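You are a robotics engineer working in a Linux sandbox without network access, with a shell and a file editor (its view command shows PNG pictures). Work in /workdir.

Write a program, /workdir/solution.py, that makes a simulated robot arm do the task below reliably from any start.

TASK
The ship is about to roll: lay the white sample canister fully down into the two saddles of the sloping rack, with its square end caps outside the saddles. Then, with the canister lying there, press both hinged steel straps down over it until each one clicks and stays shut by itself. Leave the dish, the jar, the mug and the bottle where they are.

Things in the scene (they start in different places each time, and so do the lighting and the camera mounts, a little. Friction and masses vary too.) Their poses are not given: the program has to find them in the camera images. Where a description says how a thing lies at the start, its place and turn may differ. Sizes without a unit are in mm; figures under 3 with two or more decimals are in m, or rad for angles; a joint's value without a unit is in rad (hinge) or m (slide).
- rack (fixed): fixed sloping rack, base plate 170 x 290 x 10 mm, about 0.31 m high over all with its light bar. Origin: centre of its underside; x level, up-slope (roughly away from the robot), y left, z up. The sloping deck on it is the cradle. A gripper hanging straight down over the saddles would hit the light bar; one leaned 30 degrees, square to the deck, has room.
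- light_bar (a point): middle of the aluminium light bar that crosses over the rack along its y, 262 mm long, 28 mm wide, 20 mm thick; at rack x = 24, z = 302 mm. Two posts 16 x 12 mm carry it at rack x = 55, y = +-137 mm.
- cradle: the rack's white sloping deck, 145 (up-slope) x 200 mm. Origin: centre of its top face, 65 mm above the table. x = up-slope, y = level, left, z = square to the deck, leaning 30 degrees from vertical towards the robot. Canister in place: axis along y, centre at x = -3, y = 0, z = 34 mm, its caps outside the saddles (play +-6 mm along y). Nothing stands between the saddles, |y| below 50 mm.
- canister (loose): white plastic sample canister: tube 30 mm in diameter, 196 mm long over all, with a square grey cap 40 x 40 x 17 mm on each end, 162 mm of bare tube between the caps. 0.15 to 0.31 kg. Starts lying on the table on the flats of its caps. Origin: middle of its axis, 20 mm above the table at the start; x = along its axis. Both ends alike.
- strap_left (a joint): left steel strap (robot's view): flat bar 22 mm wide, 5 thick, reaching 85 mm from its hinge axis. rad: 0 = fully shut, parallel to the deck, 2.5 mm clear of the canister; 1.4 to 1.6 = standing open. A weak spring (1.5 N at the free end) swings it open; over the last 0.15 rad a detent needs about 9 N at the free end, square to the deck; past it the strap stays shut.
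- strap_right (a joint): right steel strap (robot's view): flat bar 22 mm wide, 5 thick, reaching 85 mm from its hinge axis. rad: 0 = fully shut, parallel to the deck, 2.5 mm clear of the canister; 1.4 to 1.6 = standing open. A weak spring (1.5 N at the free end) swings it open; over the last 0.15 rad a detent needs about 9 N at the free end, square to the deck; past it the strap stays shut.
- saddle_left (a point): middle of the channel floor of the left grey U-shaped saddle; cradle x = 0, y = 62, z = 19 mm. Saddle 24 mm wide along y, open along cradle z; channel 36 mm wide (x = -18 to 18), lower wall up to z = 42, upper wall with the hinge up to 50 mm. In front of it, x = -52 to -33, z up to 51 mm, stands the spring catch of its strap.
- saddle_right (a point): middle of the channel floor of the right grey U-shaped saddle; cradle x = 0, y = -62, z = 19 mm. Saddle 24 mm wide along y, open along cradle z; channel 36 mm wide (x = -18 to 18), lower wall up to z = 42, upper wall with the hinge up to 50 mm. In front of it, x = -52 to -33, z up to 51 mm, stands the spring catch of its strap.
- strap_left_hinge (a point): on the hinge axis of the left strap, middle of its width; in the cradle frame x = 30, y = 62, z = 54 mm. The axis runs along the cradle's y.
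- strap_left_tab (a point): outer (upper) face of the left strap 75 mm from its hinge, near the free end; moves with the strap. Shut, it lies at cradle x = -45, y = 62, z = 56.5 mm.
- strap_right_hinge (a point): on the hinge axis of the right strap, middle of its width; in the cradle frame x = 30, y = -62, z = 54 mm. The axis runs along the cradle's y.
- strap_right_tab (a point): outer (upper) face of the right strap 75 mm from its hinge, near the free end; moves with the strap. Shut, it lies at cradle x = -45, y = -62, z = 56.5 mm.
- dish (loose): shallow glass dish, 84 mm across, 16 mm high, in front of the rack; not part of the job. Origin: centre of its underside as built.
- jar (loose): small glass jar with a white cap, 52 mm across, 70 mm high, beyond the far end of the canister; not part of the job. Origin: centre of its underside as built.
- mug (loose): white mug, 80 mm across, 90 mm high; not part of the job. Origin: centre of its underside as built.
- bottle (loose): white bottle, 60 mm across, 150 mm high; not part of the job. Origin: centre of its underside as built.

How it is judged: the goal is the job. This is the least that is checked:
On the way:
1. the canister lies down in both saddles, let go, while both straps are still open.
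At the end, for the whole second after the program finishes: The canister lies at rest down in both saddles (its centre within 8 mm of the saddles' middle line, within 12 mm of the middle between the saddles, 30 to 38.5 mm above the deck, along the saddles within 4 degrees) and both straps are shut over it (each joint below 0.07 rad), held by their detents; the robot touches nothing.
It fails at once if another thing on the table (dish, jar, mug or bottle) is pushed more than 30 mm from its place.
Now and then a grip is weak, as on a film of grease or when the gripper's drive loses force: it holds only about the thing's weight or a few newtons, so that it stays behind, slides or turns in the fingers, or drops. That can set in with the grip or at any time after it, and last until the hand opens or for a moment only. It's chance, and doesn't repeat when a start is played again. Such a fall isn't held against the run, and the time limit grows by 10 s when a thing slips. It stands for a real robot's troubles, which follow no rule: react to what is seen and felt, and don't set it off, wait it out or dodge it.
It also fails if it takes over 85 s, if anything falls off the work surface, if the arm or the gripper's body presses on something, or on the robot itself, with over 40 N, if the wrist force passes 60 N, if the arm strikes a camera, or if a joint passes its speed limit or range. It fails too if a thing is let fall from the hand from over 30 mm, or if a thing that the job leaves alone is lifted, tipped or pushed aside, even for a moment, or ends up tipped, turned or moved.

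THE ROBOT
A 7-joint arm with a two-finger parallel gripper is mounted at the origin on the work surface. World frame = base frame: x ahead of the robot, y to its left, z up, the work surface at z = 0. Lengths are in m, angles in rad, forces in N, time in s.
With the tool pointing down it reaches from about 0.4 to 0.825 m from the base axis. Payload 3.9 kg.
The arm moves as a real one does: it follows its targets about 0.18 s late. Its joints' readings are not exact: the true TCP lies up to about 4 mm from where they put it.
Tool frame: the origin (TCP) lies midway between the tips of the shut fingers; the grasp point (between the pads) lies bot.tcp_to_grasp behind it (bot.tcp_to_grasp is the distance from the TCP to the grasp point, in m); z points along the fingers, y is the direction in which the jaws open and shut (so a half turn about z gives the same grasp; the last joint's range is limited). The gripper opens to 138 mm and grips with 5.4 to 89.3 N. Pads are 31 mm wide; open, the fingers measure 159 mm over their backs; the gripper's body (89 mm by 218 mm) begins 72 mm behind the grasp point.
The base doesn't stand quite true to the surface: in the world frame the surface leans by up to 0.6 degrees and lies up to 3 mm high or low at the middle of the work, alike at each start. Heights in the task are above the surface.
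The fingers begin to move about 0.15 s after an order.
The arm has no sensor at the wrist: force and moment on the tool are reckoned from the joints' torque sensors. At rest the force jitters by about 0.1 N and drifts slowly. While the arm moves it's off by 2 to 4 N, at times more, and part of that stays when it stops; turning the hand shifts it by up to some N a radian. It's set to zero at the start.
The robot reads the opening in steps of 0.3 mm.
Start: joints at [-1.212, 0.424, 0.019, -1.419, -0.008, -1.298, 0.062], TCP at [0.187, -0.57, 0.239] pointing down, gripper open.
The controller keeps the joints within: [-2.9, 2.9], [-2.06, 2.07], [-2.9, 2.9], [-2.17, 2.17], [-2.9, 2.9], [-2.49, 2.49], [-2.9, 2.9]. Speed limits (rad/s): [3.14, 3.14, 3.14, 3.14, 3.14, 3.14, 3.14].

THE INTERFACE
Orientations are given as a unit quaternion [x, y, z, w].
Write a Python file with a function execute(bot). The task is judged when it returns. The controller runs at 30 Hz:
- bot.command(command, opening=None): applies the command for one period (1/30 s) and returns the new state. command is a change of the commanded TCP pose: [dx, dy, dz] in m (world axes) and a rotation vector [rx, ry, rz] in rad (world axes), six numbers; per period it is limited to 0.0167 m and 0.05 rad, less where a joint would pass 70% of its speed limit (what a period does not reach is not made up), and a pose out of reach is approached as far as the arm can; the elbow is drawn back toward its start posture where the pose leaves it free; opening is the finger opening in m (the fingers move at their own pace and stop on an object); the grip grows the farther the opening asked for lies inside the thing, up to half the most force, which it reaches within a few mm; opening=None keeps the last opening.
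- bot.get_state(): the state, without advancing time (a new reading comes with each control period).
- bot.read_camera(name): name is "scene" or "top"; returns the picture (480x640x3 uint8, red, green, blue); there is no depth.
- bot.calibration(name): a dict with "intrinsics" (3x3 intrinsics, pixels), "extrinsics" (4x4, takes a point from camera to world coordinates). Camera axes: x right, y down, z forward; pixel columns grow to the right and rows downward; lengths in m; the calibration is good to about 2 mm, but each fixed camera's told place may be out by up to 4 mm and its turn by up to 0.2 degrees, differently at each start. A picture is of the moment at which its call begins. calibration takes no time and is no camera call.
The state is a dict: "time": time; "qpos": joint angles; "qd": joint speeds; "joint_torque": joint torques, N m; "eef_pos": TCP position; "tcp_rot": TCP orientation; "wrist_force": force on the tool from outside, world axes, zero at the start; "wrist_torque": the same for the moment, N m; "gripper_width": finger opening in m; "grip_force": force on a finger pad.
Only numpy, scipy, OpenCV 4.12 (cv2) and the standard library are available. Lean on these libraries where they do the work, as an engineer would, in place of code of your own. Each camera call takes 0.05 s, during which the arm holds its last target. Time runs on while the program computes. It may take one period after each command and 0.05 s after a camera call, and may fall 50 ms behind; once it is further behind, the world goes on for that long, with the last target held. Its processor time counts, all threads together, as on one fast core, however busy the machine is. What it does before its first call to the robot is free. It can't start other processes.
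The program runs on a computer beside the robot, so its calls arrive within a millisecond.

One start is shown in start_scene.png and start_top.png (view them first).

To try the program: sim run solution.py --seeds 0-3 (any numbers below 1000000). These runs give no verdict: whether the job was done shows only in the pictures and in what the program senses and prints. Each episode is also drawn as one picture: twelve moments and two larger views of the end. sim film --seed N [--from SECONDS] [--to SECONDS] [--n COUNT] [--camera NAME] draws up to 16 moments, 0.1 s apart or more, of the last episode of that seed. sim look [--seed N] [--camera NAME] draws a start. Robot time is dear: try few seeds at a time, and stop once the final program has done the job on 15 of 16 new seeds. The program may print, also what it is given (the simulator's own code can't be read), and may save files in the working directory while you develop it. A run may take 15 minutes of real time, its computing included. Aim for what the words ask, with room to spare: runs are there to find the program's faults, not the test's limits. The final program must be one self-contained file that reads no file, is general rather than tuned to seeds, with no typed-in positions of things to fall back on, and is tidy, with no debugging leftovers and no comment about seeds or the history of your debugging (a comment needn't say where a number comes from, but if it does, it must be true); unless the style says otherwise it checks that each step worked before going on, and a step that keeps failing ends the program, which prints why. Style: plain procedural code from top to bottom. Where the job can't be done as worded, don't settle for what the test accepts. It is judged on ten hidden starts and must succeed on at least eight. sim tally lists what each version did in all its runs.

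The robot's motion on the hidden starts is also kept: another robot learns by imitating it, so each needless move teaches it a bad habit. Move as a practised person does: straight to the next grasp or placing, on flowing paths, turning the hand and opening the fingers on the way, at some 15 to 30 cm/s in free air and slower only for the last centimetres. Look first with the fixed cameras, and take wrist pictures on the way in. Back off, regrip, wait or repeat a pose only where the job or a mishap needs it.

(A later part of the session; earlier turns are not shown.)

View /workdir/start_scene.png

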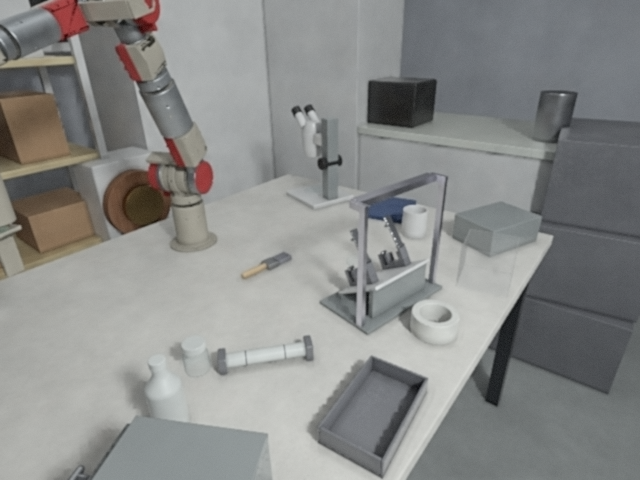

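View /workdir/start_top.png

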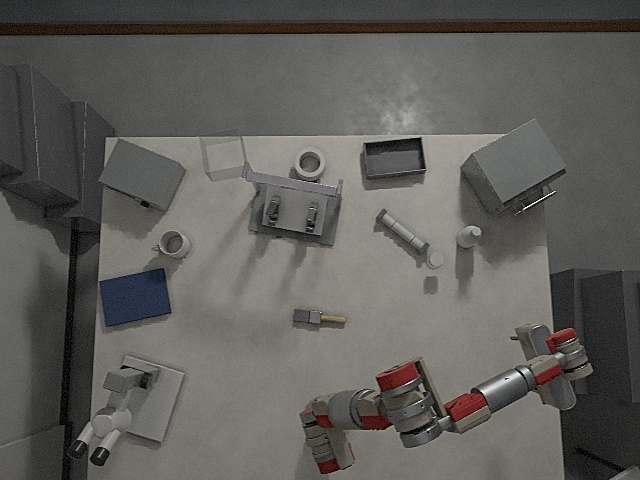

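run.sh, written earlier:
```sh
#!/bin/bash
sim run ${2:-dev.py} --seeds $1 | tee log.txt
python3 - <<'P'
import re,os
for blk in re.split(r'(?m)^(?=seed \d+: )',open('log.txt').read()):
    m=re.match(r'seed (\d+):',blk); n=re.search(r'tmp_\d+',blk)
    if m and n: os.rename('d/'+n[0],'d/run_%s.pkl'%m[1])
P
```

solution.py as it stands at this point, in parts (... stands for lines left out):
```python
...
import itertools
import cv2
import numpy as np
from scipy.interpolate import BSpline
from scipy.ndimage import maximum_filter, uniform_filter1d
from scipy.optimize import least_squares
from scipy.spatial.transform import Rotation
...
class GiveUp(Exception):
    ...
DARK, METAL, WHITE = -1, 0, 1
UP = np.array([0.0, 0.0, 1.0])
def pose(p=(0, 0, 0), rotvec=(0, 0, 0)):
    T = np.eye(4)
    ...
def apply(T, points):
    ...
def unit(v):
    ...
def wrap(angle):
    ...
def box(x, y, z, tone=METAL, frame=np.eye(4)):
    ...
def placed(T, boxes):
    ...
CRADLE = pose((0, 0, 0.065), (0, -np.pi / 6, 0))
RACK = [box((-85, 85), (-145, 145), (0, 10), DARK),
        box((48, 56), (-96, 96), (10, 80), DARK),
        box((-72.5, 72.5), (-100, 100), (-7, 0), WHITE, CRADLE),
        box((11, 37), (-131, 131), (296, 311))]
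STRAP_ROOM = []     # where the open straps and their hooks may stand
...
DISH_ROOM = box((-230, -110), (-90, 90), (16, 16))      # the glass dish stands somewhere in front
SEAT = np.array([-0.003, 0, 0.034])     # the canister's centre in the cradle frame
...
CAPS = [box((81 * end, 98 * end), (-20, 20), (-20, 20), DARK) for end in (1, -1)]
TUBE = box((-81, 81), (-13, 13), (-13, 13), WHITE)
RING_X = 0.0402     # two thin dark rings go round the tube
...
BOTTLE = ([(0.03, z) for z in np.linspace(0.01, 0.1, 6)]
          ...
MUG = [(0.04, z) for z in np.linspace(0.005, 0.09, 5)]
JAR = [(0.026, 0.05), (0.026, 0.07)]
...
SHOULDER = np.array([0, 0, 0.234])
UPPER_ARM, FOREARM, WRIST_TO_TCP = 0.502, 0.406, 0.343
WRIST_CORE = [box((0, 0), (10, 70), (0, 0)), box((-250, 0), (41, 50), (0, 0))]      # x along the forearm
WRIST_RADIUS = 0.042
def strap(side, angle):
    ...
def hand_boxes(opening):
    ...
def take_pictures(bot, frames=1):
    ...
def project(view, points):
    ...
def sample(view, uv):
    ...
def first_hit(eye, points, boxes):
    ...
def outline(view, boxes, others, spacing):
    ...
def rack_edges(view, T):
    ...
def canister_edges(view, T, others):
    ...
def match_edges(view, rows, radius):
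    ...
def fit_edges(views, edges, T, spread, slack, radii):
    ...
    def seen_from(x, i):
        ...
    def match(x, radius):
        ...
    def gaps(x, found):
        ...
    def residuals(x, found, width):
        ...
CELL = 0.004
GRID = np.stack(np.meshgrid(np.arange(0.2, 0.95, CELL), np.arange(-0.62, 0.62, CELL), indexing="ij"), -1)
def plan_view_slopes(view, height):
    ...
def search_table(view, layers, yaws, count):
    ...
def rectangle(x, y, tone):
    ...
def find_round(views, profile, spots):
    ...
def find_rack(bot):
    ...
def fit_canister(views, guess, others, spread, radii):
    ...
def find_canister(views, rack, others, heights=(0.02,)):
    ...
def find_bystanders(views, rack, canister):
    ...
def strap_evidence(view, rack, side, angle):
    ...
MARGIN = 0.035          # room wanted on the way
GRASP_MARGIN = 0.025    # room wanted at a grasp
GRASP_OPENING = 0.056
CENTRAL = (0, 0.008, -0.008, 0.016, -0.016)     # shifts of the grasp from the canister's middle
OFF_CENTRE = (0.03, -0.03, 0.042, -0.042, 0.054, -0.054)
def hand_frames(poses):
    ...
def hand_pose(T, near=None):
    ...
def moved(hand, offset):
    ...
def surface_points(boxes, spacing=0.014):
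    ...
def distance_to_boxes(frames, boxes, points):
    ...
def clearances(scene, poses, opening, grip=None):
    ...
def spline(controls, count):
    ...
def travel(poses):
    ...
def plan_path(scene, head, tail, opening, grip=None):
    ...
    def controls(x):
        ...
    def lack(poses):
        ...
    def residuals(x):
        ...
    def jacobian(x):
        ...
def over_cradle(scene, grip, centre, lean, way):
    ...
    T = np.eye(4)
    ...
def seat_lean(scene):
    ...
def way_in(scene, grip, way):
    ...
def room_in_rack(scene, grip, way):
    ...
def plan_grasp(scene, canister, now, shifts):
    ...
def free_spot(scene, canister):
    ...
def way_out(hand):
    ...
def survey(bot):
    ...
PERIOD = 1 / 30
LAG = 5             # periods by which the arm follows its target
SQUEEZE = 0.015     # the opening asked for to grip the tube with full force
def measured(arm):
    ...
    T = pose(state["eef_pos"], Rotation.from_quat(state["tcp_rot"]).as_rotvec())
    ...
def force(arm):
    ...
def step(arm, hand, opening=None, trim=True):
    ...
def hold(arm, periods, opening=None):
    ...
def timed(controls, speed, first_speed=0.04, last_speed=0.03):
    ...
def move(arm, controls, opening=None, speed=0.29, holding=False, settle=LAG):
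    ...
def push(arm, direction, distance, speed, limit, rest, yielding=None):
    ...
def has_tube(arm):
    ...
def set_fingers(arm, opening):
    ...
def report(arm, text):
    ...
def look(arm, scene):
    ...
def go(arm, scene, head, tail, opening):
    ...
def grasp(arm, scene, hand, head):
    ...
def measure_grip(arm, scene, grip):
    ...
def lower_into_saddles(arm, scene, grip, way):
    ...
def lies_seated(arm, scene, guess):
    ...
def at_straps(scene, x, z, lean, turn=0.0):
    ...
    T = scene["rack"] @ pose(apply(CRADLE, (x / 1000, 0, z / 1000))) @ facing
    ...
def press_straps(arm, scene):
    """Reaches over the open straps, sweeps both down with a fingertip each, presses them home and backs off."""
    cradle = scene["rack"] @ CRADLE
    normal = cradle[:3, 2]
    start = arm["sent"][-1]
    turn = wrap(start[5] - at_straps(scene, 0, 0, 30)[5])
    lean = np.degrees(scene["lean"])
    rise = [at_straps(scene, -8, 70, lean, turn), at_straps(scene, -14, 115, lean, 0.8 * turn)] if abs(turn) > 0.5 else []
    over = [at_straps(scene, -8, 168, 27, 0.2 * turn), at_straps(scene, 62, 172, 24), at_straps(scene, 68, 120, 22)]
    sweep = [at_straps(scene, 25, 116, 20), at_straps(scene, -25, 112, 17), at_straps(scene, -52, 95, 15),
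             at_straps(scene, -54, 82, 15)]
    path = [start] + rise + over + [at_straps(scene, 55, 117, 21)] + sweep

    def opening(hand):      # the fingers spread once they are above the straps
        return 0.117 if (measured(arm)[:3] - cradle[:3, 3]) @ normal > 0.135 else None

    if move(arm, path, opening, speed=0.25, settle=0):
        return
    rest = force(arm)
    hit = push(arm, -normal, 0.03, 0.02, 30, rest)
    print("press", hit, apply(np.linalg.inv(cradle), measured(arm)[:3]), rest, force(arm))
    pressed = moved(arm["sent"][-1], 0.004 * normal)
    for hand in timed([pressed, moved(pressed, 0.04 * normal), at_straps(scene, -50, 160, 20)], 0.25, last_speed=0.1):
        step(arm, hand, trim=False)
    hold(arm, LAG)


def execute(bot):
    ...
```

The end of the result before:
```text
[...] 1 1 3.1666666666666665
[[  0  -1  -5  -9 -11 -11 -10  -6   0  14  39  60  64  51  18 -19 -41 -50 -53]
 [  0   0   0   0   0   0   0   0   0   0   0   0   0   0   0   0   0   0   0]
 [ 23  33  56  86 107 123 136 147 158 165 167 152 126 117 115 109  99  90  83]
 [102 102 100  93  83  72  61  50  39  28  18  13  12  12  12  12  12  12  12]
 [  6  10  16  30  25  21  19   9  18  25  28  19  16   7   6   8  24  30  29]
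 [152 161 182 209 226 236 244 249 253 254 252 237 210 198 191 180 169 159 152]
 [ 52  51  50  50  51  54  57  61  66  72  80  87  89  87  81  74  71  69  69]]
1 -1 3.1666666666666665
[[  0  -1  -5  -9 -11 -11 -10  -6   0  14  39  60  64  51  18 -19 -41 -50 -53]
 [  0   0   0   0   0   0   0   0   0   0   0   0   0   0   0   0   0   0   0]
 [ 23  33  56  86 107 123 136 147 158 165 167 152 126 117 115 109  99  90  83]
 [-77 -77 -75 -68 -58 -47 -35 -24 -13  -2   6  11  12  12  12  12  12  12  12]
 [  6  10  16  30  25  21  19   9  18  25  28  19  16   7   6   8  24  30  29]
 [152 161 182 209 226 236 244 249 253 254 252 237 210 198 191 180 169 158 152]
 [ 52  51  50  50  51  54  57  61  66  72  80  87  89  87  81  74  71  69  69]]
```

```bash
cd /workdir; python3 - <<'E'
s=open('solution.py').read()
s=s.replace("rise = [at_straps(scene, -8, 70, lean, turn), at_straps","rise = [moved(start, 0.03 * normal), moved(start, 0.06 * normal), at_straps").replace("normal > 0.135","normal > 0.14")
open('solution.py','w').write(s)
E
./run.sh 5
```

```text
seed 5: ran (19.12 s, 1.52 s of it while the program computed)
  peaks (forces smoothed over 0.04 s; joint_speed as a share of its limit): {'wrist_N': 31.75, 'joint_speed': 0.25}
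  printed:
    0.06316056102514267 0.0011856773421168327 [ 0.      0.     -0.0115] 0.6457718232379019
    True {'time': 6.0333, 'qpos': array([ 0.32758613,  0.63896287,  0.1968646 , -1.72110422, -0.15626176,
           -0.79902464,  1.25381207]), 'qd': array([ 0.05215032,  0.00200725, -0.07243757,  0.00431896,  0.05151637,
            0.0167432 , -0.04411501]), 'joint_torque': array([  4.45358762, -19.97267937,  -0.99172358,   5.28549385,
             1.02253868,   0.5160875 ,  -0.63250046]), 'eef_pos': array([0.55022401, 0.23973191, 0.00341861]), 'tcp_rot': array([ 0.946394  , -0.32300266, -0.00257482, -0.0010187 ]), 'wrist_force': array([ 2.24662746, -2.48893944,  4.61016673]), 'wrist_torque': array([-0.64365755, -0.57567674, -0.45047605]), 'grip_force': 44.628331661224365, 'gripper_width': 0.029376}
    None
    grip 0.5599767638680043 [-6.25767607  1.55820043  1.54507433] [-0.13555008  1.75764938 -0.12764501]
    lower True 0.000680020628210849 [ 0.61715583 -0.05099148 -1.97135435] [-3.91316131  1.06247931  3.5560005 ]
    seat 0.6451405147432773 [-3.1111004  -0.27918841 35.15178044] [-0.00267577  0.99999514 -0.00159765]
    press False [-0.05958943 -0.00304859  0.05710252] [-0.15442248 -2.16801456  4.67642206] [-17.33242704   5.51928956  27.83544616]
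    [[np.float64(0.74), np.float64(0.27)], [np.float64(0.92), np.float64(0.53)], [np.float64(0.82), np.float64(0.39)], [np.float64(0.82), np.float64(0.4)]]
    [[np.float64(0.13), np.float64(0.7)], [np.float64(0.56), np.float64(0.56)], [np.float64(0.08), np.float64(0.71)], [np.float64(0.49), np.float64(0.71)]]
    tmp_117096833
seed 5 drawn, picture: /workdir/pics/film_64_5.png
1 run
```

View /workdir/pics/film_64_5.png

```bash
cd /workdir; cat > lg.py <<'E'
import sys,pickle
from solution import *
np.set_printoptions(precision=1,suppress=True,linewidth=200)
log,pics,keep=pickle.load(open('d/run_%s.pkl'%sys.argv[1],'rb')); C=keep['scene']['rack']@CRADLE; Ci=np.linalg.inv(C)
a,b,n=float(sys.argv[2]),float(sys.argv[3]),int(sys.argv[4])
for s,c,o in [l for l in log if a<=l[0]['time']<=b][::n]:
    print('%.2f'%s['time'],apply(Ci,s['eef_pos'])*1e3,'F',s['wrist_force']@C[:3,:3],'v',c[:3]@C[:3,:3]*3e4,'w %.1f g %.0f'%(s['gripper_width']*1e3,s['grip_force']),'z %.1f'%(s['eef_pos'][2]*1e3),np.round(s['qpos']*57.3).astype(int))
E
python3 lg.py 5 4.5 6.8 3; echo; python3 lg.py 5 9 20 2
```

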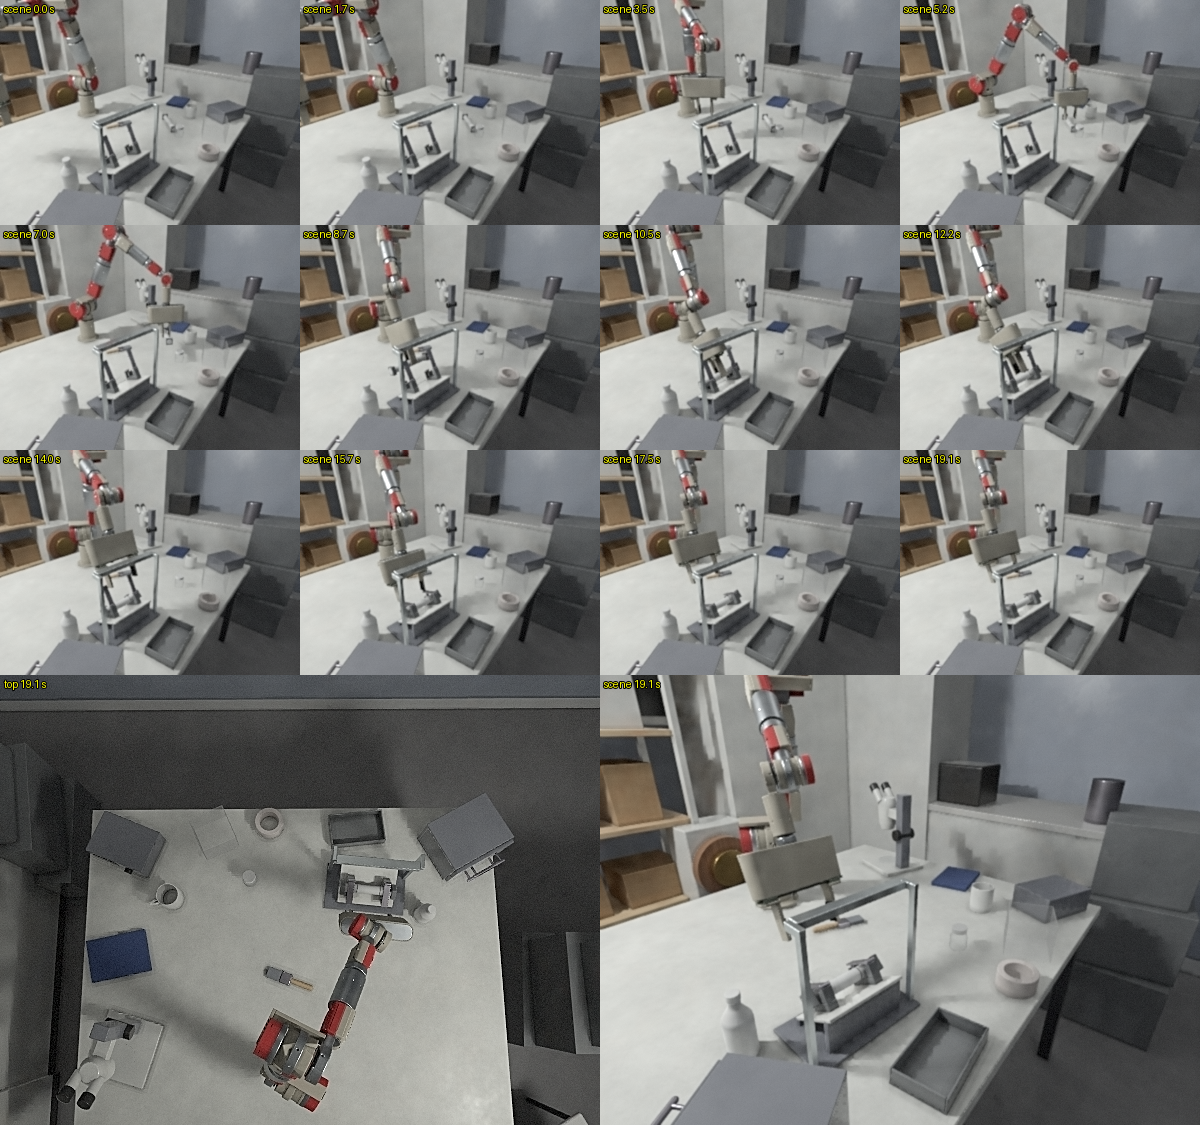

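```text
4.50 [-120.   350.   140.7] F [ 1.  -1.7  1. ] v [ 41.8 276.4 -97.8] w 55.9 g 0 z 123.5 [   2   19   17 -108   -7  -54   66]
4.60 [-113.9  374.3  131. ] F [ 1.1 -4.6  0.7] v [  28.5  276.  -113. ] w 55.9 g 0 z 118.1 [   4   21   17 -106   -8  -54   68]
4.70 [-108.7  399.7  120.4] F [ 1.6 -4.1  0.3] v [  -0.2  251.5 -138.5] w 55.9 g 0 z 111.6 [   7   23   17 -104   -9  -55   70]
4.80 [-105.8  428.2  108.5] F [ 0.7 -3.2 -0.4] v [ -42.6  156.1 -155. ] w 55.9 g 0 z 102.8 [   9   25   17 -101   -9  -55   71]
4.90 [-106.5  453.5   95.1] F [ 0.4 -2.1  0.6] v [ -87.6   78.5 -185.6] w 55.9 g 0 z 90.9 [  11   28   17 -100  -10  -54   72]
5.00 [-112.5  473.3   80.3] F [ 1.6 -1.5  2.4] v [ -79.5   21.6 -149. ] w 55.9 g 0 z 75.0 [ 13  30  17 -99 -10 -53  73]
5.10 [-122.6  488.6   65.3] F [ 2.  -0.2 -0. ] v [ -53.4   -3.7 -108.3] w 55.9 g 0 z 57.0 [ 15  32  17 -98 -11 -51  73]
5.20 [-129.7  493.9   51.1] F [1.  0.  2.5] v [-37.4 -15.8 -81.7] w 55.9 g 0 z 41.1 [ 16  33  16 -98 -11 -50  73]
5.30 [-132.2  490.4   37.9] F [ 0.7 -0.6  0.3] v [-32.1  -7.8 -55. ] w 55.9 g 0 z 28.5 [ 16  34  15 -98 -11 -49  73]
5.40 [-132.8  485.2   27.6] F [ 1.  -0.5 -0.7] v [-28.4   0.5 -34.4] w 55.9 g 0 z 19.3 [ 16  35  14 -98 -11 -47  73]
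5.50 [-133.4  482.    20.5] F [ 1.1 -2.1 -1. ] v [-19.7   6.1 -10.4] w 55.9 g 0 z 12.8 [ 16  36  13 -98 -11 -47  73]
5.60 [-136.7  483.5   17.3] F [ 2.9 -4.4 -2.2] v [-12.1   6.6   4.5] w 55.9 g 0 z 8.4 [ 17  36  13 -98 -11 -46  73]
5.70 [-142.1  488.8   17. ] F [ 2.5 -4.3 -2.2] v [0. 0. 0.] w 55.9 g 0 z 5.5 [ 17  36  12 -99 -10 -46  73]
5.80 [-145.3  492.5   17.5] F [ 1.9 -4.8 -1.4] v [0. 0. 0.] w 55.0 g 0 z 4.2 [ 18  37  12 -99 -10 -46  72]
5.90 [-148.1  493.4   18.4] F [ 1.9 -3.7  0.3] v [0. 0. 0.] w 35.1 g 0 z 3.6 [ 18  37  12 -99  -9 -46  72]
6.00 [-148.1  493.4   18.2] F [ 3.5 -2.1  1.4] v [0. 0. 0.] w 29.4 g 45 z 3.4 [ 19  37  11 -99  -9 -46  72]
6.10 [-148.1  493.4   18.2] F [ 5.3 -1.5  4.4] v [ 25.3 -15.8  27.1] w 29.4 g 45 z 3.4 [ 19  37  11 -99  -9 -46  72]
6.20 [-148.1  493.4   18.2] F [ 5.8 -2.   4.6] v [ 43.7 -12.8  61.9] w 29.4 g 45 z 3.4 [ 19  37  11 -99  -8 -46  71]
6.30 [-148.3  493.1   18.4] F [ 5.  -0.8 -0.2] v [ 67.8 -11.8 105.6] w 29.4 g 45 z 3.5 [ 20  37  10 -99  -8 -46  71]
6.40 [-151.6  487.5   24.3] F [-2.2  0.4 -5.5] v [113.4 -10.  166.6] w 29.4 g 45 z 7.0 [ 20  36  10 -98  -8 -47  71]
6.50 [-140.3  485.6   35.6] F [-0.5 -0.  -5. ] v [136.4 -29.3 209.3] w 29.4 g 45 z 22.4 [ 20  35   9 -98  -7 -49  70]
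6.60 [-123.   485.1   50.9] F [ 0.2 -1.4 -5.7] v [ 82.8 -90.2 154.6] w 29.4 g 45 z 44.4 [ 19  34   9 -97  -7 -50  70]
6.70 [-112.4  482.2   69.5] F [ 0.8 -1.4 -3.3] v [  51.8 -161.9  102. ] w 29.4 g 45 z 65.7 [ 20  32   9 -96  -6 -52  70]
6.80 [-104.2  475.6   86.3] F [-0.5 -1.7 -4. ] v [  33.6 -241.7   67.4] w 29.4 g 45 z 84.4 [ 20  30   8 -96  -6 -53  70]

9.00 [-16.9   0.9  80.3] F [-2.6 -1.5 -1.5] v [ 12.5  -2.7 -20.5] w 29.4 g 45 z 123.7 [ -29   21    1 -111   30  -21   44]
9.07 [-12.8   0.9  77.3] F [-1.5 -0.5 -1.1] v [-7.3 -1.6 -3.6] w 29.4 g 45 z 123.2 [ -29   21    2 -111   31  -20   43]
9.13 [-11.9   0.9  74.6] F [-0.6  0.6 -0.8] v [-9.6 -1.   0.1] w 29.4 g 45 z 121.4 [ -30   21    3 -112   31  -20   42]
9.20 [-13.2   0.8  72.6] F [ 0.2  0.3 -1. ] v [-4.5 -1.4  1.5] w 29.4 g 45 z 119.0 [ -30   21    3 -112   31  -19   42]
9.27 [-14.3   0.2  71.5] F [ 0.8  0.4 -0.3] v [-1.1 -0.6  3. ] w 29.4 g 45 z 117.5 [ -30   21    4 -112   31  -19   42]
9.49 [-16.4  -1.7  70.5] F [ 1.   0.  -0.3] v [ 20.   10.  -12.4] w 29.4 g 45 z 115.5 [ -31   21    4 -112   32  -19   41]
9.56 [-16.3  -1.8  70.3] F [ 0.6 -0.3 -0.2] v [ 35.2  16.1 -30. ] w 29.4 g 45 z 115.3 [ -31   21    4 -112   32  -19   41]
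9.62 [-15.4  -1.1  69.5] F [ 0.5 -0.4  0.1] v [ 45.7  19.4 -44.3] w 29.4 g 45 z 115.1 [ -31   21    5 -112   32  -18   41]
9.69 [-13.5   0.3  67.8] F [-0.3 -1.  -0.3] v [ 50.4  19.9 -55.6] w 29.4 g 45 z 114.7 [ -32   21    6 -112   33  -18   40]
9.76 [-11.    2.2  65.3] F [-0.4 -1.2 -0.4] v [ 47.4  17.3 -61.5] w 29.4 g 45 z 113.8 [ -33   21    7 -113   34  -17   38]
9.82 [-8.   4.5 62.1] F [-1.5 -0.1 -0.8] v [ 37.3  11.8 -64.6] w 29.4 g 45 z 112.5 [ -35   22    9 -113   35  -16   37]
9.89 [-5.   6.6 58.3] F [-2.1 -0.1 -0.4] v [ 20.7   3.9 -60.7] w 29.4 g 45 z 110.7 [ -36   22   11 -113   37  -15   35]
9.96 [-2.6  7.3 54.3] F [-1.6 -0.6 -1.8] v [  7.1  -2.  -52.7] w 29.4 g 45 z 108.5 [ -38   22   13 -113   38  -15   33]
10.03 [-1.3  6.4 50.6] F [-0.7 -0.4 -2. ] v [  2.8  -1.4 -38.8] w 29.4 g 45 z 106.0 [ -39   23   14 -113   39  -14   32]
10.09 [-1.2  3.9 47.4] F [-0.4  0.5 -2.7] v [ -0.   0. -20.] w 29.4 g 45 z 103.3 [ -40   23   15 -114   40  -13   31]
10.16 [-2.1  0.1 45.1] F [-1.2  0.3 -3.9] v [ -0.   0. -20.] w 29.4 g 45 z 100.8 [ -41   23   16 -114   41  -13   30]
10.22 [-2.5 -0.4 43.2] F [-1.5  2.1 -2.3] v [ -0.   0. -20.] w 29.4 g 45 z 99.0 [ -42   24   16 -114   41  -12   30]
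10.29 [-1.2 -0.3 41.3] F [-0.4 -0.4 -3.1] v [ -0.   0. -20.] w 29.4 g 45 z 98.0 [ -42   24   16 -114   41  -12   29]
10.36 [-0.7  0.4 39.8] F [-0.7 -1.4 -2.5] v [ -0.   0. -20.] w 29.4 g 45 z 97.0 [ -42   24   17 -114   41  -12   29]
10.43 [-0.8  1.8 38.1] F [-1.4 -1.  -2.4] v [ -0.   0. -20.] w 29.4 g 45 z 95.4 [ -42   24   17 -114   41  -12   29]
10.49 [-0.5  2.9 36.6] F [-1.  -0.4 -2.4] v [ -0.   0. -20.] w 29.4 g 45 z 94.3 [ -42   24   17 -114   41  -11   29]
10.56 [-0.7  4.1 35.1] F [-1.3 -0.8 -2.3] v [ -0.   0. -20.] w 29.4 g 45 z 92.9 [ -42   25   17 -114   41  -11   29]
10.62 [-0.7  4.9 33.6] F [-1.1 -1.  -2.2] v [ -0.   0. -20.] w 29.4 g 45 z 91.6 [ -42   25   17 -114   41  -11   29]
10.69 [-0.7  5.3 32.2] F [-0.2 -1.1 -1.8] v [ -0.   0. -20.] w 29.4 g 45 z 90.4 [ -42   25   18 -114   41  -11   29]
10.76 [-0.7  5.7 30.8] F [ 0.6 -1.4 -1.2] v [ -0.   0. -20.] w 29.4 g 45 z 89.2 [ -42   25   18 -114   41  -11   29]
10.82 [-0.8  6.1 29.4] F [ 1.1 -0.9 -0.3] v [ -0.   0. -20.] w 29.4 g 45 z 87.9 [ -42   25   18 -114   41  -11   29]
10.89 [-0.9  6.7 28. ] F [ 1.5 -1.8 -0.2] v [ -0.   0. -20.] w 29.4 g 45 z 86.7 [ -42   25   18 -114   41  -11   29]
10.96 [-0.7  7.6 26.5] F [ 0.7 -1.6 -0.6] v [ -0.   0. -20.] w 29.4 g 45 z 85.5 [ -42   25   18 -113   41  -10   29]
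11.03 [-0.7  8.3 25. ] F [-0.3 -1.4 -0.6] v [ -0.   0. -20.] w 29.4 g 45 z 84.2 [ -42   26   18 -113   41  -10   29]
11.09 [-0.5  8.8 23.6] F [-0.8 -0.8 -0.1] v [ -0.   0. -20.] w 29.4 g 45 z 83.0 [ -42   26   18 -113   41  -10   29]
11.16 [-0.1  8.6 22.5] F [-1.6  0.1  3.5] v [ -0.   0. -20.] w 29.4 g 45 z 82.4 [ -42   26   18 -113   41  -10   29]
11.22 [ 0.7  7.7 21.8] F [-2.6  1.6 15. ] v [ 0.   0.  92.3] w 29.4 g 45 z 82.1 [ -42   26   19 -113   41  -10   29]
11.29 [ 0.9  7.4 21.8] F [-2.5  2.9 13.8] v [0. 0. 0.] w 29.4 g 45 z 82.2 [ -42   26   19 -113   41  -10   29]
11.36 [ 0.9  7.4 21.8] F [-2.3  3.  13.4] v [0. 0. 0.] w 29.4 g 45 z 82.2 [ -42   26   19 -113   41  -10   29]
11.43 [ 1.5  6.8 21. ] F [ 1.2 -0.5 -2.7] v [0. 0. 0.] w 35.4 g 0 z 81.9 [ -42   26   19 -113   41  -10   29]
11.49 [ 1.8  6.4 21.7] F [-0.5  0.3  0.5] v [0. 0. 0.] w 44.6 g 0 z 82.6 [ -42   26   19 -113   41  -10   29]
11.56 [ 1.5  6.1 21.4] F [-0.4  0.4 -1.1] v [0. 0. 0.] w 47.2 g 0 z 82.2 [ -42   26   19 -113   41  -10   29]
11.72 [ 1.7  5.3 21.5] F [ 0.3  0.1 -1.1] v [-0.  -0.  16.6] w 48.1 g 0 z 82.3 [ -42   26   19 -113   41  -10   29]
11.79 [ 1.8  5.1 21.7] F [-0.1 -0.2 -0.3] v [ 0.3  2.7 54.7] w 48.1 g 0 z 82.6 [ -42   26   19 -113   41  -10   29]
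11.86 [ 1.4  5.1 21.6] F [-1.1 -0.1 -0.5] v [ 0.6  2.5 73.9] w 48.1 g 0 z 82.3 [ -42   26   19 -113   41  -10   30]
11.93 [ 1.6  5.5 22.6] F [-0.6 -0.5 -2.6] v [  0.4   1.9 103.4] w 48.1 g 0 z 83.3 [ -42   26   19 -113   41  -10   30]
11.99 [ 3.1  5.7 26.5] F [ 0.2  0.2 -2.6] v [ -1.2  -0.  142.5] w 48.1 g 0 z 87.4 [ -42   26   19 -113   41  -10   30]
12.06 [ 4.8  4.7 33.1] F [ 0.8 -0.9 -3.5] v [ -9.6   0.3 185.4] w 48.1 g 0 z 94.0 [ -42   25   18 -113   40  -11   30]
12.12 [ 3.8  4.6 41.6] F [ 0.7 -1.3 -4. ] v [-22.8  -4.  214.3] w 48.1 g 0 z 100.8 [ -42   24   18 -114   40  -12   30]
12.19 [ 2.7  4.6 52.3] F [-0.1 -0.4 -3.2] v [-41.1 -13.4 180.3] w 48.1 g 0 z 109.5 [ -42   22   17 -114   40  -13   31]
12.26 [ 2.4  4.4 64.7] F [ 0.6 -1.4 -1.7] v [-42.5 -14.8 133. ] w 48.1 g 0 z 120.0 [ -42   21   17 -114   39  -14   30]
12.32 [ 1.2  4.5 76.7] F [-1.3 -1.7 -1.2] v [-34.8 -12.3 108.8] w 48.1 g 0 z 129.7 [ -42   19   17 -115   38  -15   29]
12.39 [-0.9  4.3 87.1] F [ 0.1 -1.2 -2.3] v [-26.5 -10.7  97.3] w 48.1 g 0 z 137.7 [ -43   18   17 -116   37  -15   28]
12.46 [-3.2  3.7 95.9] F [-0.2 -1.  -3.4] v [-19.5  -9.1  89. ] w 48.1 g 0 z 144.1 [ -43   17   17 -116   35  -16   26]
12.53 [ -5.3   3.1 103.5] F [-1.5 -1.5 -1.5] v [-12.9  -7.1  82. ] w 48.1 g 0 z 149.6 [ -43   16   17 -116   34  -17   24]
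12.59 [ -7.1   2.2 110.2] F [-0.3 -1.3 -0.1] v [-6.6 -5.3 76.9] w 48.1 g 0 z 154.5 [ -43   15   16 -116   32  -18   22]
12.66 [ -8.7   0.9 116.4] F [ 0.3 -2.1 -1.4] v [-0.6 -2.9 73.3] w 48.1 g 0 z 158.9 [ -43   14   16 -116   30  -19   20]
12.72 [-12.    0.6 121.5] F [-0.  -1.  -1.3] v [ 8.1 -1.3 70.6] w 48.1 g 0 z 161.8 [ -43   14   16 -116   27  -20   17]
12.79 [-16.    0.9 126. ] F [-0.7 -0.4  0.4] v [20.2 -1.6 69.4] w 48.1 g 0 z 163.6 [ -42   13   16 -116   25  -21   15]
12.86 [-17.5   1.5 130.5] F [-0.9  0.  -2.1] v [32.3 -2.8 68.4] w 48.1 g 0 z 166.7 [ -42   13   16 -116   24  -22   13]
12.93 [-16.5   1.  135.3] F [-1.  -0.9 -2.5] v [38.1 -2.3 66. ] w 48.1 g 0 z 171.4 [ -42   12   15 -116   22  -23   11]
12.99 [-15.    0.9 139.9] F [-1.5 -1.  -2.2] v [45.7 -1.3 62.8] w 48.1 g 0 z 176.2 [ -42   12   15 -115   20  -25    8]
13.06 [-13.    0.8 144.4] F [-2.6 -1.  -2.4] v [56.4 -1.2 59.7] w 48.1 g 0 z 181.0 [ -42   12   15 -114   18  -26    6]
13.12 [-10.6   0.1 148.8] F [-3.3 -2.3 -3.1] v [72.9 -0.5 55. ] w 48.1 g 0 z 186.0 [ -41   12   15 -113   16  -28    3]
13.19 [ -7.8  -1.1 153.1] F [-2.7 -1.2 -2.9] v [93.8  1.3 48.3] w 49.0 g 0 z 191.1 [ -41   11   15 -112   14  -29    0]
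13.26 [ -4.2  -2.4 157.1] F [-3.5 -2.1 -2.5] v [117.9   3.6  37.7] w 60.8 g 0 z 196.4 [ -41   11   15 -111   13  -31   -2]
13.32 [  1.   -3.7 161.6] F [-2.2 -2.6 -3.4] v [142.1   5.7  21.6] w 77.5 g 0 z 202.9 [ -41   11   16 -110   11  -33   -5]
13.39 [  9.2  -3.7 166.4] F [-3.9 -2.7 -0.8] v [163.    6.5  -7. ] w 95.3 g 0 z 211.2 [ -41   11   16 -108   10  -35   -8]
13.46 [ 18.6  -3.3 169.1] F [-3.9 -2.  -1.2] v [158.3   5.2 -46.2] w 110.6 g 0 z 218.3 [ -40   12   16 -107    8  -37  -10]
13.53 [ 28.1  -3.1 169.9] F [-4.2 -2.4 -1.1] v [124.3   4.6 -88.7] w 115.5 g 0 z 223.8 [ -40   13   16 -105    7  -38  -12]
13.59 [ 38.3  -3.  168.7] F [-1.9 -1.7  0.6] v [  88.2    4.5 -137.9] w 116.6 g 0 z 227.9 [ -39   13   16 -103    6  -40  -14]
13.66 [ 47.4  -2.8 164.8] F [-2.  -2.7  1. ] v [  46.4    4.4 -177. ] w 116.9 g 0 z 229.2 [ -39   15   17 -101    4  -41  -15]
13.72 [ 54.8  -2.6 158.1] F [-2.2 -3.5  1. ] v [   2.9    4.2 -153.8] w 116.9 g 0 z 227.1 [-38  16  17 -99   3 -42 -15]
13.79 [ 60.1  -0.9 148.8] F [-0.4 -2.   0.1] v [ -30.4    2.7 -101.7] w 116.9 g 0 z 221.7 [-37  17  17 -98   2 -42 -16]
13.86 [ 62.8   1.8 139. ] F [ 0.5 -3.1 -0. ] v [-76.6  -2.2 -49.6] w 116.9 g 0 z 214.6 [-36  18  16 -97   1 -43 -16]
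13.93 [ 63.1   4.  130.5] F [ 0.4 -2.9  1.4] v [-128.1   -6.3  -19.5] w 116.9 g 0 z 207.4 [-35  19  16 -97   1 -43 -16]
13.99 [ 60.7   6.4 124.1] F [ 2.  -3.7  2.1] v [-176.6   -9.4  -16. ] w 116.9 g 0 z 200.7 [-35  20  16 -97   1 -43 -16]
14.06 [ 58.3   8.4 120.5] F [ 0.4 -3.7  1.2] v [-221.8  -13.4  -16.6] w 116.9 g 0 z 196.4 [-34  20  15 -97   1 -43 -16]
14.12 [ 54.8   8.9 118.3] F [ 3.2 -3.   2.9] v [-256.   -13.7  -21.7] w 116.9 g 0 z 192.7 [-34  20  15 -97   1 -42 -16]
14.19 [ 41.    8.5 114.4] F [3.1 0.  2.4] v [-247.2  -14.4  -33.3] w 116.9 g 1 z 182.4 [-34  21  15 -98   1 -42 -16]
14.26 [ 25.5   6.5 111.3] F [ 3.2 -0.4 -0.9] v [-201.1  -10.2  -43.2] w 116.9 g 1 z 171.9 [ -34   20   14 -100    1  -41  -17]
14.32 [ 10.5   5.4 107.8] F [ 3.4 -1.5 -2.4] v [-157.    -8.2  -47.7] w 116.9 g 1 z 161.3 [ -34   21   13 -101    1  -40  -17]
14.39 [ -3.7   3.8 105.6] F [ 2.5 -1.9 -0.5] v [-122.1   -6.1  -50.7] w 116.9 g 1 z 152.2 [ -34   20   13 -103    1  -40  -17]
14.46 [-15.9   2.6 103.6] F [ 2.2 -2.2  0.2] v [-92.9  -4.  -53. ] w 116.9 g 1 z 144.4 [ -34   20   12 -104    1  -39  -18]
14.53 [-26.5   1.1 102.3] F [ 1.6 -1.9  1.3] v [-66.3  -2.  -54.8] w 116.9 g 1 z 137.8 [ -33   21   12 -105    1  -39  -18]
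14.59 [-35.5  -0.6 100.2] F [ 0.4 -1.1  1.4] v [-43.4   0.8 -53.4] w 116.9 g 1 z 131.5 [ -33   21   11 -105    1  -39  -18]
14.66 [-42.1  -1.6  96.9] F [ 1.4 -1.   1.7] v [-26.8   2.9 -47.7] w 116.9 g 1 z 125.3 [ -33   21   10 -106    1  -38  -19]
14.72 [-47.   -2.2  93.4] F [ 1.5 -2.5  2.5] v [-14.8   3.6 -40. ] w 116.9 g 1 z 119.8 [ -33   21   10 -106    1  -38  -19]
14.79 [-50.6  -2.5  89.9] F [ 1.8 -3.2  3.1] v [ -6.1   3.9 -23.3] w 116.9 g 1 z 115.0 [ -32   22   10 -106    1  -37  -19]
14.86 [-53.   -2.5  86.8] F [ 2.4 -2.2  4. ] v [-0.   3.9 -1.4] w 116.9 g 1 z 111.1 [ -32   22    9 -107    2  -37  -19]
14.93 [-54.6  -2.5  84.6] F [ 2.4 -3.   4.2] v [ -0.   0. -20.] w 116.9 g 1 z 108.3 [ -32   22    9 -107    2  -37  -19]
14.99 [-55.4  -2.5  83. ] F [ 2.  -2.9  5.1] v [ -0.   0. -20.] w 116.9 g 1 z 106.6 [ -32   22    9 -107    2  -37  -19]
15.06 [-56.1  -2.5  81.5] F [ 2.  -2.9  5.2] v [ -0.   0. -20.] w 116.9 g 1 z 105.0 [ -32   23    9 -107    2  -37  -19]
15.12 [-57.1  -2.4  80.1] F [ 1.5 -3.5  4.9] v [ -0.   0. -20.] w 116.9 g 1 z 103.2 [ -31   23    8 -107    2  -36  -19]
15.19 [-57.9  -2.3  78.7] F [ 1.3 -3.1  5.1] v [ -0.   0. -20.] w 116.9 g 1 z 101.6 [ -31   23    8 -107    2  -36  -19]
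15.26 [-58.6  -2.1  77.3] F [ 1.4 -2.7  5.1] v [ -0.   0. -20.] w 116.9 g 1 z 100.0 [ -31   23    8 -107    2  -36  -19]
15.32 [-59.6  -2.   75.9] F [ 1.5 -2.9  4.4] v [ -0.   0. -20.] w 116.9 g 1 z 98.3 [ -31   23    8 -107    2  -36  -20]
15.39 [-60.4  -1.9  74.5] F [ 1.4 -2.9  3.8] v [ -0.   0. -20.] w 116.9 g 1 z 96.7 [ -31   23    7 -107    3  -36  -20]
15.46 [-61.2  -1.7  73.2] F [ 0.8 -2.6  4.1] v [ -0.   0. -20.] w 116.9 g 1 z 95.2 [ -30   24    7 -107    3  -36  -20]
15.53 [-61.3  -1.8  72.6] F [ 0.1 -0.3 12.6] v [ -0.   0. -20.] w 116.9 g 5 z 94.7 [ -30   24    7 -106    3  -36  -20]
15.59 [-61.3  -1.9  72.4] F [ 0.5  1.1 21.5] v [ -0.   0. -20.] w 116.9 g 10 z 94.4 [ -30   24    7 -106    3  -36  -20]
15.66 [-61.4  -2.   71.8] F [ 0.6  1.1 23.2] v [ -0.   0. -20.] w 116.9 g 10 z 93.9 [ -30   24    7 -106    3  -36  -20]
15.72 [-61.7  -1.9  70.4] F [-0.1  0.3 19.6] v [ -0.   0. -20.] w 116.9 g 9 z 92.6 [ -30   24    6 -106    3  -36  -20]
15.79 [-62.   -1.9  68.7] F [-0.4 -0.1 15.6] v [ -0.   0. -20.] w 116.9 g 7 z 90.9 [ -30   24    6 -106    3  -36  -20]
15.86 [-62.2  -1.9  66.8] F [-1.  -0.1 11.1] v [ -0.   0. -20.] w 116.9 g 4 z 89.1 [ -29   25    6 -106    3  -36  -20]
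15.93 [-62.5  -1.8  64.8] F [-1.7 -1.4  7.1] v [ -0.   0. -20.] w 116.9 g 2 z 87.3 [ -29   25    6 -106    3  -35  -20]
15.99 [-62.6  -1.9  62.8] F [-2.  -1.6  2.7] v [ -0.   0. -20.] w 116.9 g 0 z 85.5 [ -29   25    6 -106    3  -35  -20]
16.06 [-61.7  -2.3  61.1] F [-2.4 -2.1  2. ] v [ -0.   0. -20.] w 116.9 g 0 z 84.5 [ -29   25    6 -106    4  -35  -21]
16.12 [-60.3  -2.7  59.8] F [-2.3 -2.1  1.9] v [ -0.   0. -20.] w 116.9 g 0 z 84.0 [ -29   25    6 -106    4  -35  -21]
16.19 [-59.5  -2.7  58.5] F [-2.1 -2.5  1.7] v [ -0.   0. -20.] w 116.9 g 0 z 83.4 [ -29   25    5 -106    4  -35  -21]
16.26 [-59.5  -2.8  58.1] F [-2.4 -0.6 10.1] v [ -0.   0. -20.] w 116.9 g 4 z 83.0 [ -29   26    5 -106    4  -35  -21]
16.32 [-59.5  -2.9  57.7] F [-2.2  0.6 17.6] v [ -0.   0. -20.] w 116.9 g 8 z 82.7 [ -29   26    5 -105    4  -35  -21]
16.39 [-59.5  -2.9  57.3] F [-2.   1.7 24.1] v [-0.  0. -0.] w 116.9 g 12 z 82.3 [ -28   26    5 -105    4  -35  -21]
16.46 [-59.6  -3.   57.2] F [-1.5  3.3 30.7] v [0. 0. 0.] w 116.9 g 15 z 82.2 [ -28   26    5 -105    4  -35  -21]
16.52 [-59.6  -3.   57.1] F [-1.3  3.6 33. ] v [0. 0. 0.] w 116.9 g 16 z 82.1 [ -28   26    5 -105    4  -35  -21]
16.59 [-59.6  -3.   57.1] F [-1.3  2.7 31.4] v [ 0.   0.  31.7] w 116.9 g 15 z 82.1 [ -28   26    4 -105    4  -35  -21]
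16.66 [-59.6  -3.   57.1] F [-0.7  3.5 30.7] v [ 0.3  0.  61.3] w 116.9 g 15 z 82.2 [ -28   26    4 -105    4  -35  -21]
16.73 [-59.5  -3.   57.4] F [-2.1  2.  21.1] v [ 0.9  0.  85.5] w 116.9 g 10 z 82.4 [ -28   26    4 -105    5  -35  -21]
16.79 [-59.4  -2.8  58.2] F [-4.2 -2.1  5. ] v [  2.    0.1 119.1] w 116.9 g 2 z 83.2 [ -28   26    4 -105    5  -35  -21]
16.86 [-56.1  -3.   60.5] F [-0.3 -3.2 -1. ] v [  4.    0.1 162. ] w 116.9 g 0 z 86.8 [ -28   25    4 -105    5  -35  -22]
16.93 [-55.1  -3.3  67.9] F [-0.8 -2.8 -1.1] v [  7.    0.2 207.3] w 116.9 g 0 z 93.7 [ -28   25    4 -105    5  -36  -22]
16.99 [-54.3  -3.   77.7] F [-0.2 -2.4 -2.3] v [ 10.1   0.3 238.9] w 116.9 g 0 z 102.6 [ -28   23    4 -106    5  -36  -22]
17.06 [-53.9  -2.5  90. ] F [-2.6 -3.6 -2.7] v [ 11.    0.4 220.2] w 116.9 g 0 z 113.4 [ -28   22    4 -106    6  -37  -23]
17.12 [-52.7  -2.5 103.9] F [-0.7 -3.4 -0.5] v [  9.7   0.3 176.4] w 116.9 g 0 z 126.0 [ -29   20    4 -107    7  -37  -24]
17.19 [-51.5  -2.8 118.2] F [-0.4 -1.  -1.7] v [  8.2   0.3 139.2] w 116.9 g 0 z 138.9 [ -29   19    4 -107    7  -38  -25]
17.26 [-50.7  -3.1 131.3] F [-0.6 -1.1 -2.2] v [ 5.9  0.2 96.6] w 116.9 g 0 z 150.6 [ -30   17    4 -108    8  -38  -26]
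17.32 [-50.1  -3.3 142.3] F [-1.8 -1.3 -1. ] v [ 1.2  0.  19.1] w 116.9 g 0 z 160.5 [ -30   16    4 -108    9  -38  -26]
17.39 [-49.7  -3.5 150.6] F [-1.4 -2.  -0.8] v [0. 0. 0.] w 116.9 g 0 z 167.8 [ -30   14    4 -109    9  -39  -27]
17.46 [-50.5  -3.5 155.4] F [-1.5 -2.2 -1.6] v [0. 0. 0.] w 116.9 g 0 z 171.5 [ -30   14    3 -109   10  -39  -27]
17.52 [-51.6  -3.4 157.6] F [-1.3 -2.3 -2.4] v [0. 0. 0.] w 116.9 g 0 z 172.9 [ -30   14    3 -109   10  -39  -28]
```

```bash
cd /workdir; python3 -c "import matplotlib; print(matplotlib.__version__)"; cat > trk.py <<'E'
import sys,pickle
from solution import *
OFF=np.array([[0,0,.2338],[0,0,0],[0,.0656,.5018],[0,0,0],[0,-.057,.4062],[0,0,0],[0,-.0414,.3428]]); SG=(1,1,1,-1,1,-1,1)
def fk(q):
    T=np.eye(4); A=[]
    for i in range(7):
        T=T@pose(OFF[i]); ax=np.eye(3)[2 if i%2==0 else 1]*SG[i]; A.append((T[:3,3].copy(),T[:3,:3]@ax)); T=T@pose(rotvec=ax*q[i])
    return T@pose(rotvec=(0,0,np.pi)),np.array([np.r_[np.cross(a,T[:3,3]-p),a] for p,a in A]).T
def plot(series,name,W=1900,H=190):
    ims=[]
    for lab,t,Y,sc in series:
        im=np.full((H,W,3),255,np.uint8); X=(t-t[0])/(t[-1]-t[0])*W
        for k in (-1,-.5,0,.5,1): cv2.line(im,(0,int(H/2-k*H*.45)),(W,int(H/2-k*H*.45)),(200,200,200))
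        for k in range(int(t[0])+1,int(t[-1])+1): x=int(np.interp(k,t,X)); cv2.line(im,(x,0),(x,H),(220,220,220)); cv2.putText(im,str(k),(x,H-2),0,.4,(0,0,0))
        for y,c in zip(np.atleast_2d(Y.T),((0,0,255),(0,160,0),(255,0,0),(0,0,0))): cv2.polylines(im,[np.c_[X,H/2-y/sc*H*.45].astype(np.int32)],False,c)
        cv2.putText(im,lab+' +-%g'%sc,(3,14),0,.5,(0,0,0)); ims.append(im)
    cv2.imwrite(name,np.vstack(ims))
def load(seed):
    log,pics,keep=pickle.load(open('d/run_%s.pkl'%seed,'rb'))
    t=np.array([l[0]['time'] for l in log]); q=np.array([l[0]['qpos'] for l in log]); qd=np.array([l[0]['qd'] for l in log])
    T=fk([-1.212,0.424,0.019,-1.419,-0.008,-1.298,0.062])[0]; Tc=[]
    for s,c,o in log:
        T=T.copy(); T[:3,3]+=c[:3]; T[:3,:3]=pose(rotvec=c[3:])[:3,:3]@T[:3,:3]; Tc.append(T)
    E=[];DQ=[];JJ=[]
    for k in range(len(t)):
        i=max(np.searchsorted(t,t[k]-5/30+.01)-1,0); M,J=fk(q[k]); e=np.r_[M[:3,3]-Tc[i][:3,3],Rotation.from_matrix(M[:3,:3]@Tc[i][:3,:3].T).as_rotvec()]; E.append(e);JJ.append(J)
    return t,q,qd,np.array(E),np.array(JJ),log,keep
if __name__=='__main__':
    t,q,qd,E,J,log,keep=load(sys.argv[1]); tq=np.array([l[0]['joint_torque'] for l in log])
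    plot([('pos err xyz',t,E[:,:3],.01),('rot err',t,E[:,3:],.02),('qd 1,3,5',t,qd[:,[0,2,4]],.6),('qd 2,4,6',t,qd[:,[1,3,5]],.6),('tq1,3',t,tq[:,[0,2]],10),('cmd v',t,np.array([l[1][:3]*30 for l in log]),.3)],'a.png')
E
python3 trk.py 5
```

View /workdir/a.png

```text
Traceback (most recent call last):
  File "<string>", line 1, in <module>
    import matplotlib; print(matplotlib.__version__)
    ^^^^^^^^^^^^^^^^^
ModuleNotFoundError: No module named 'matplotlib'
```

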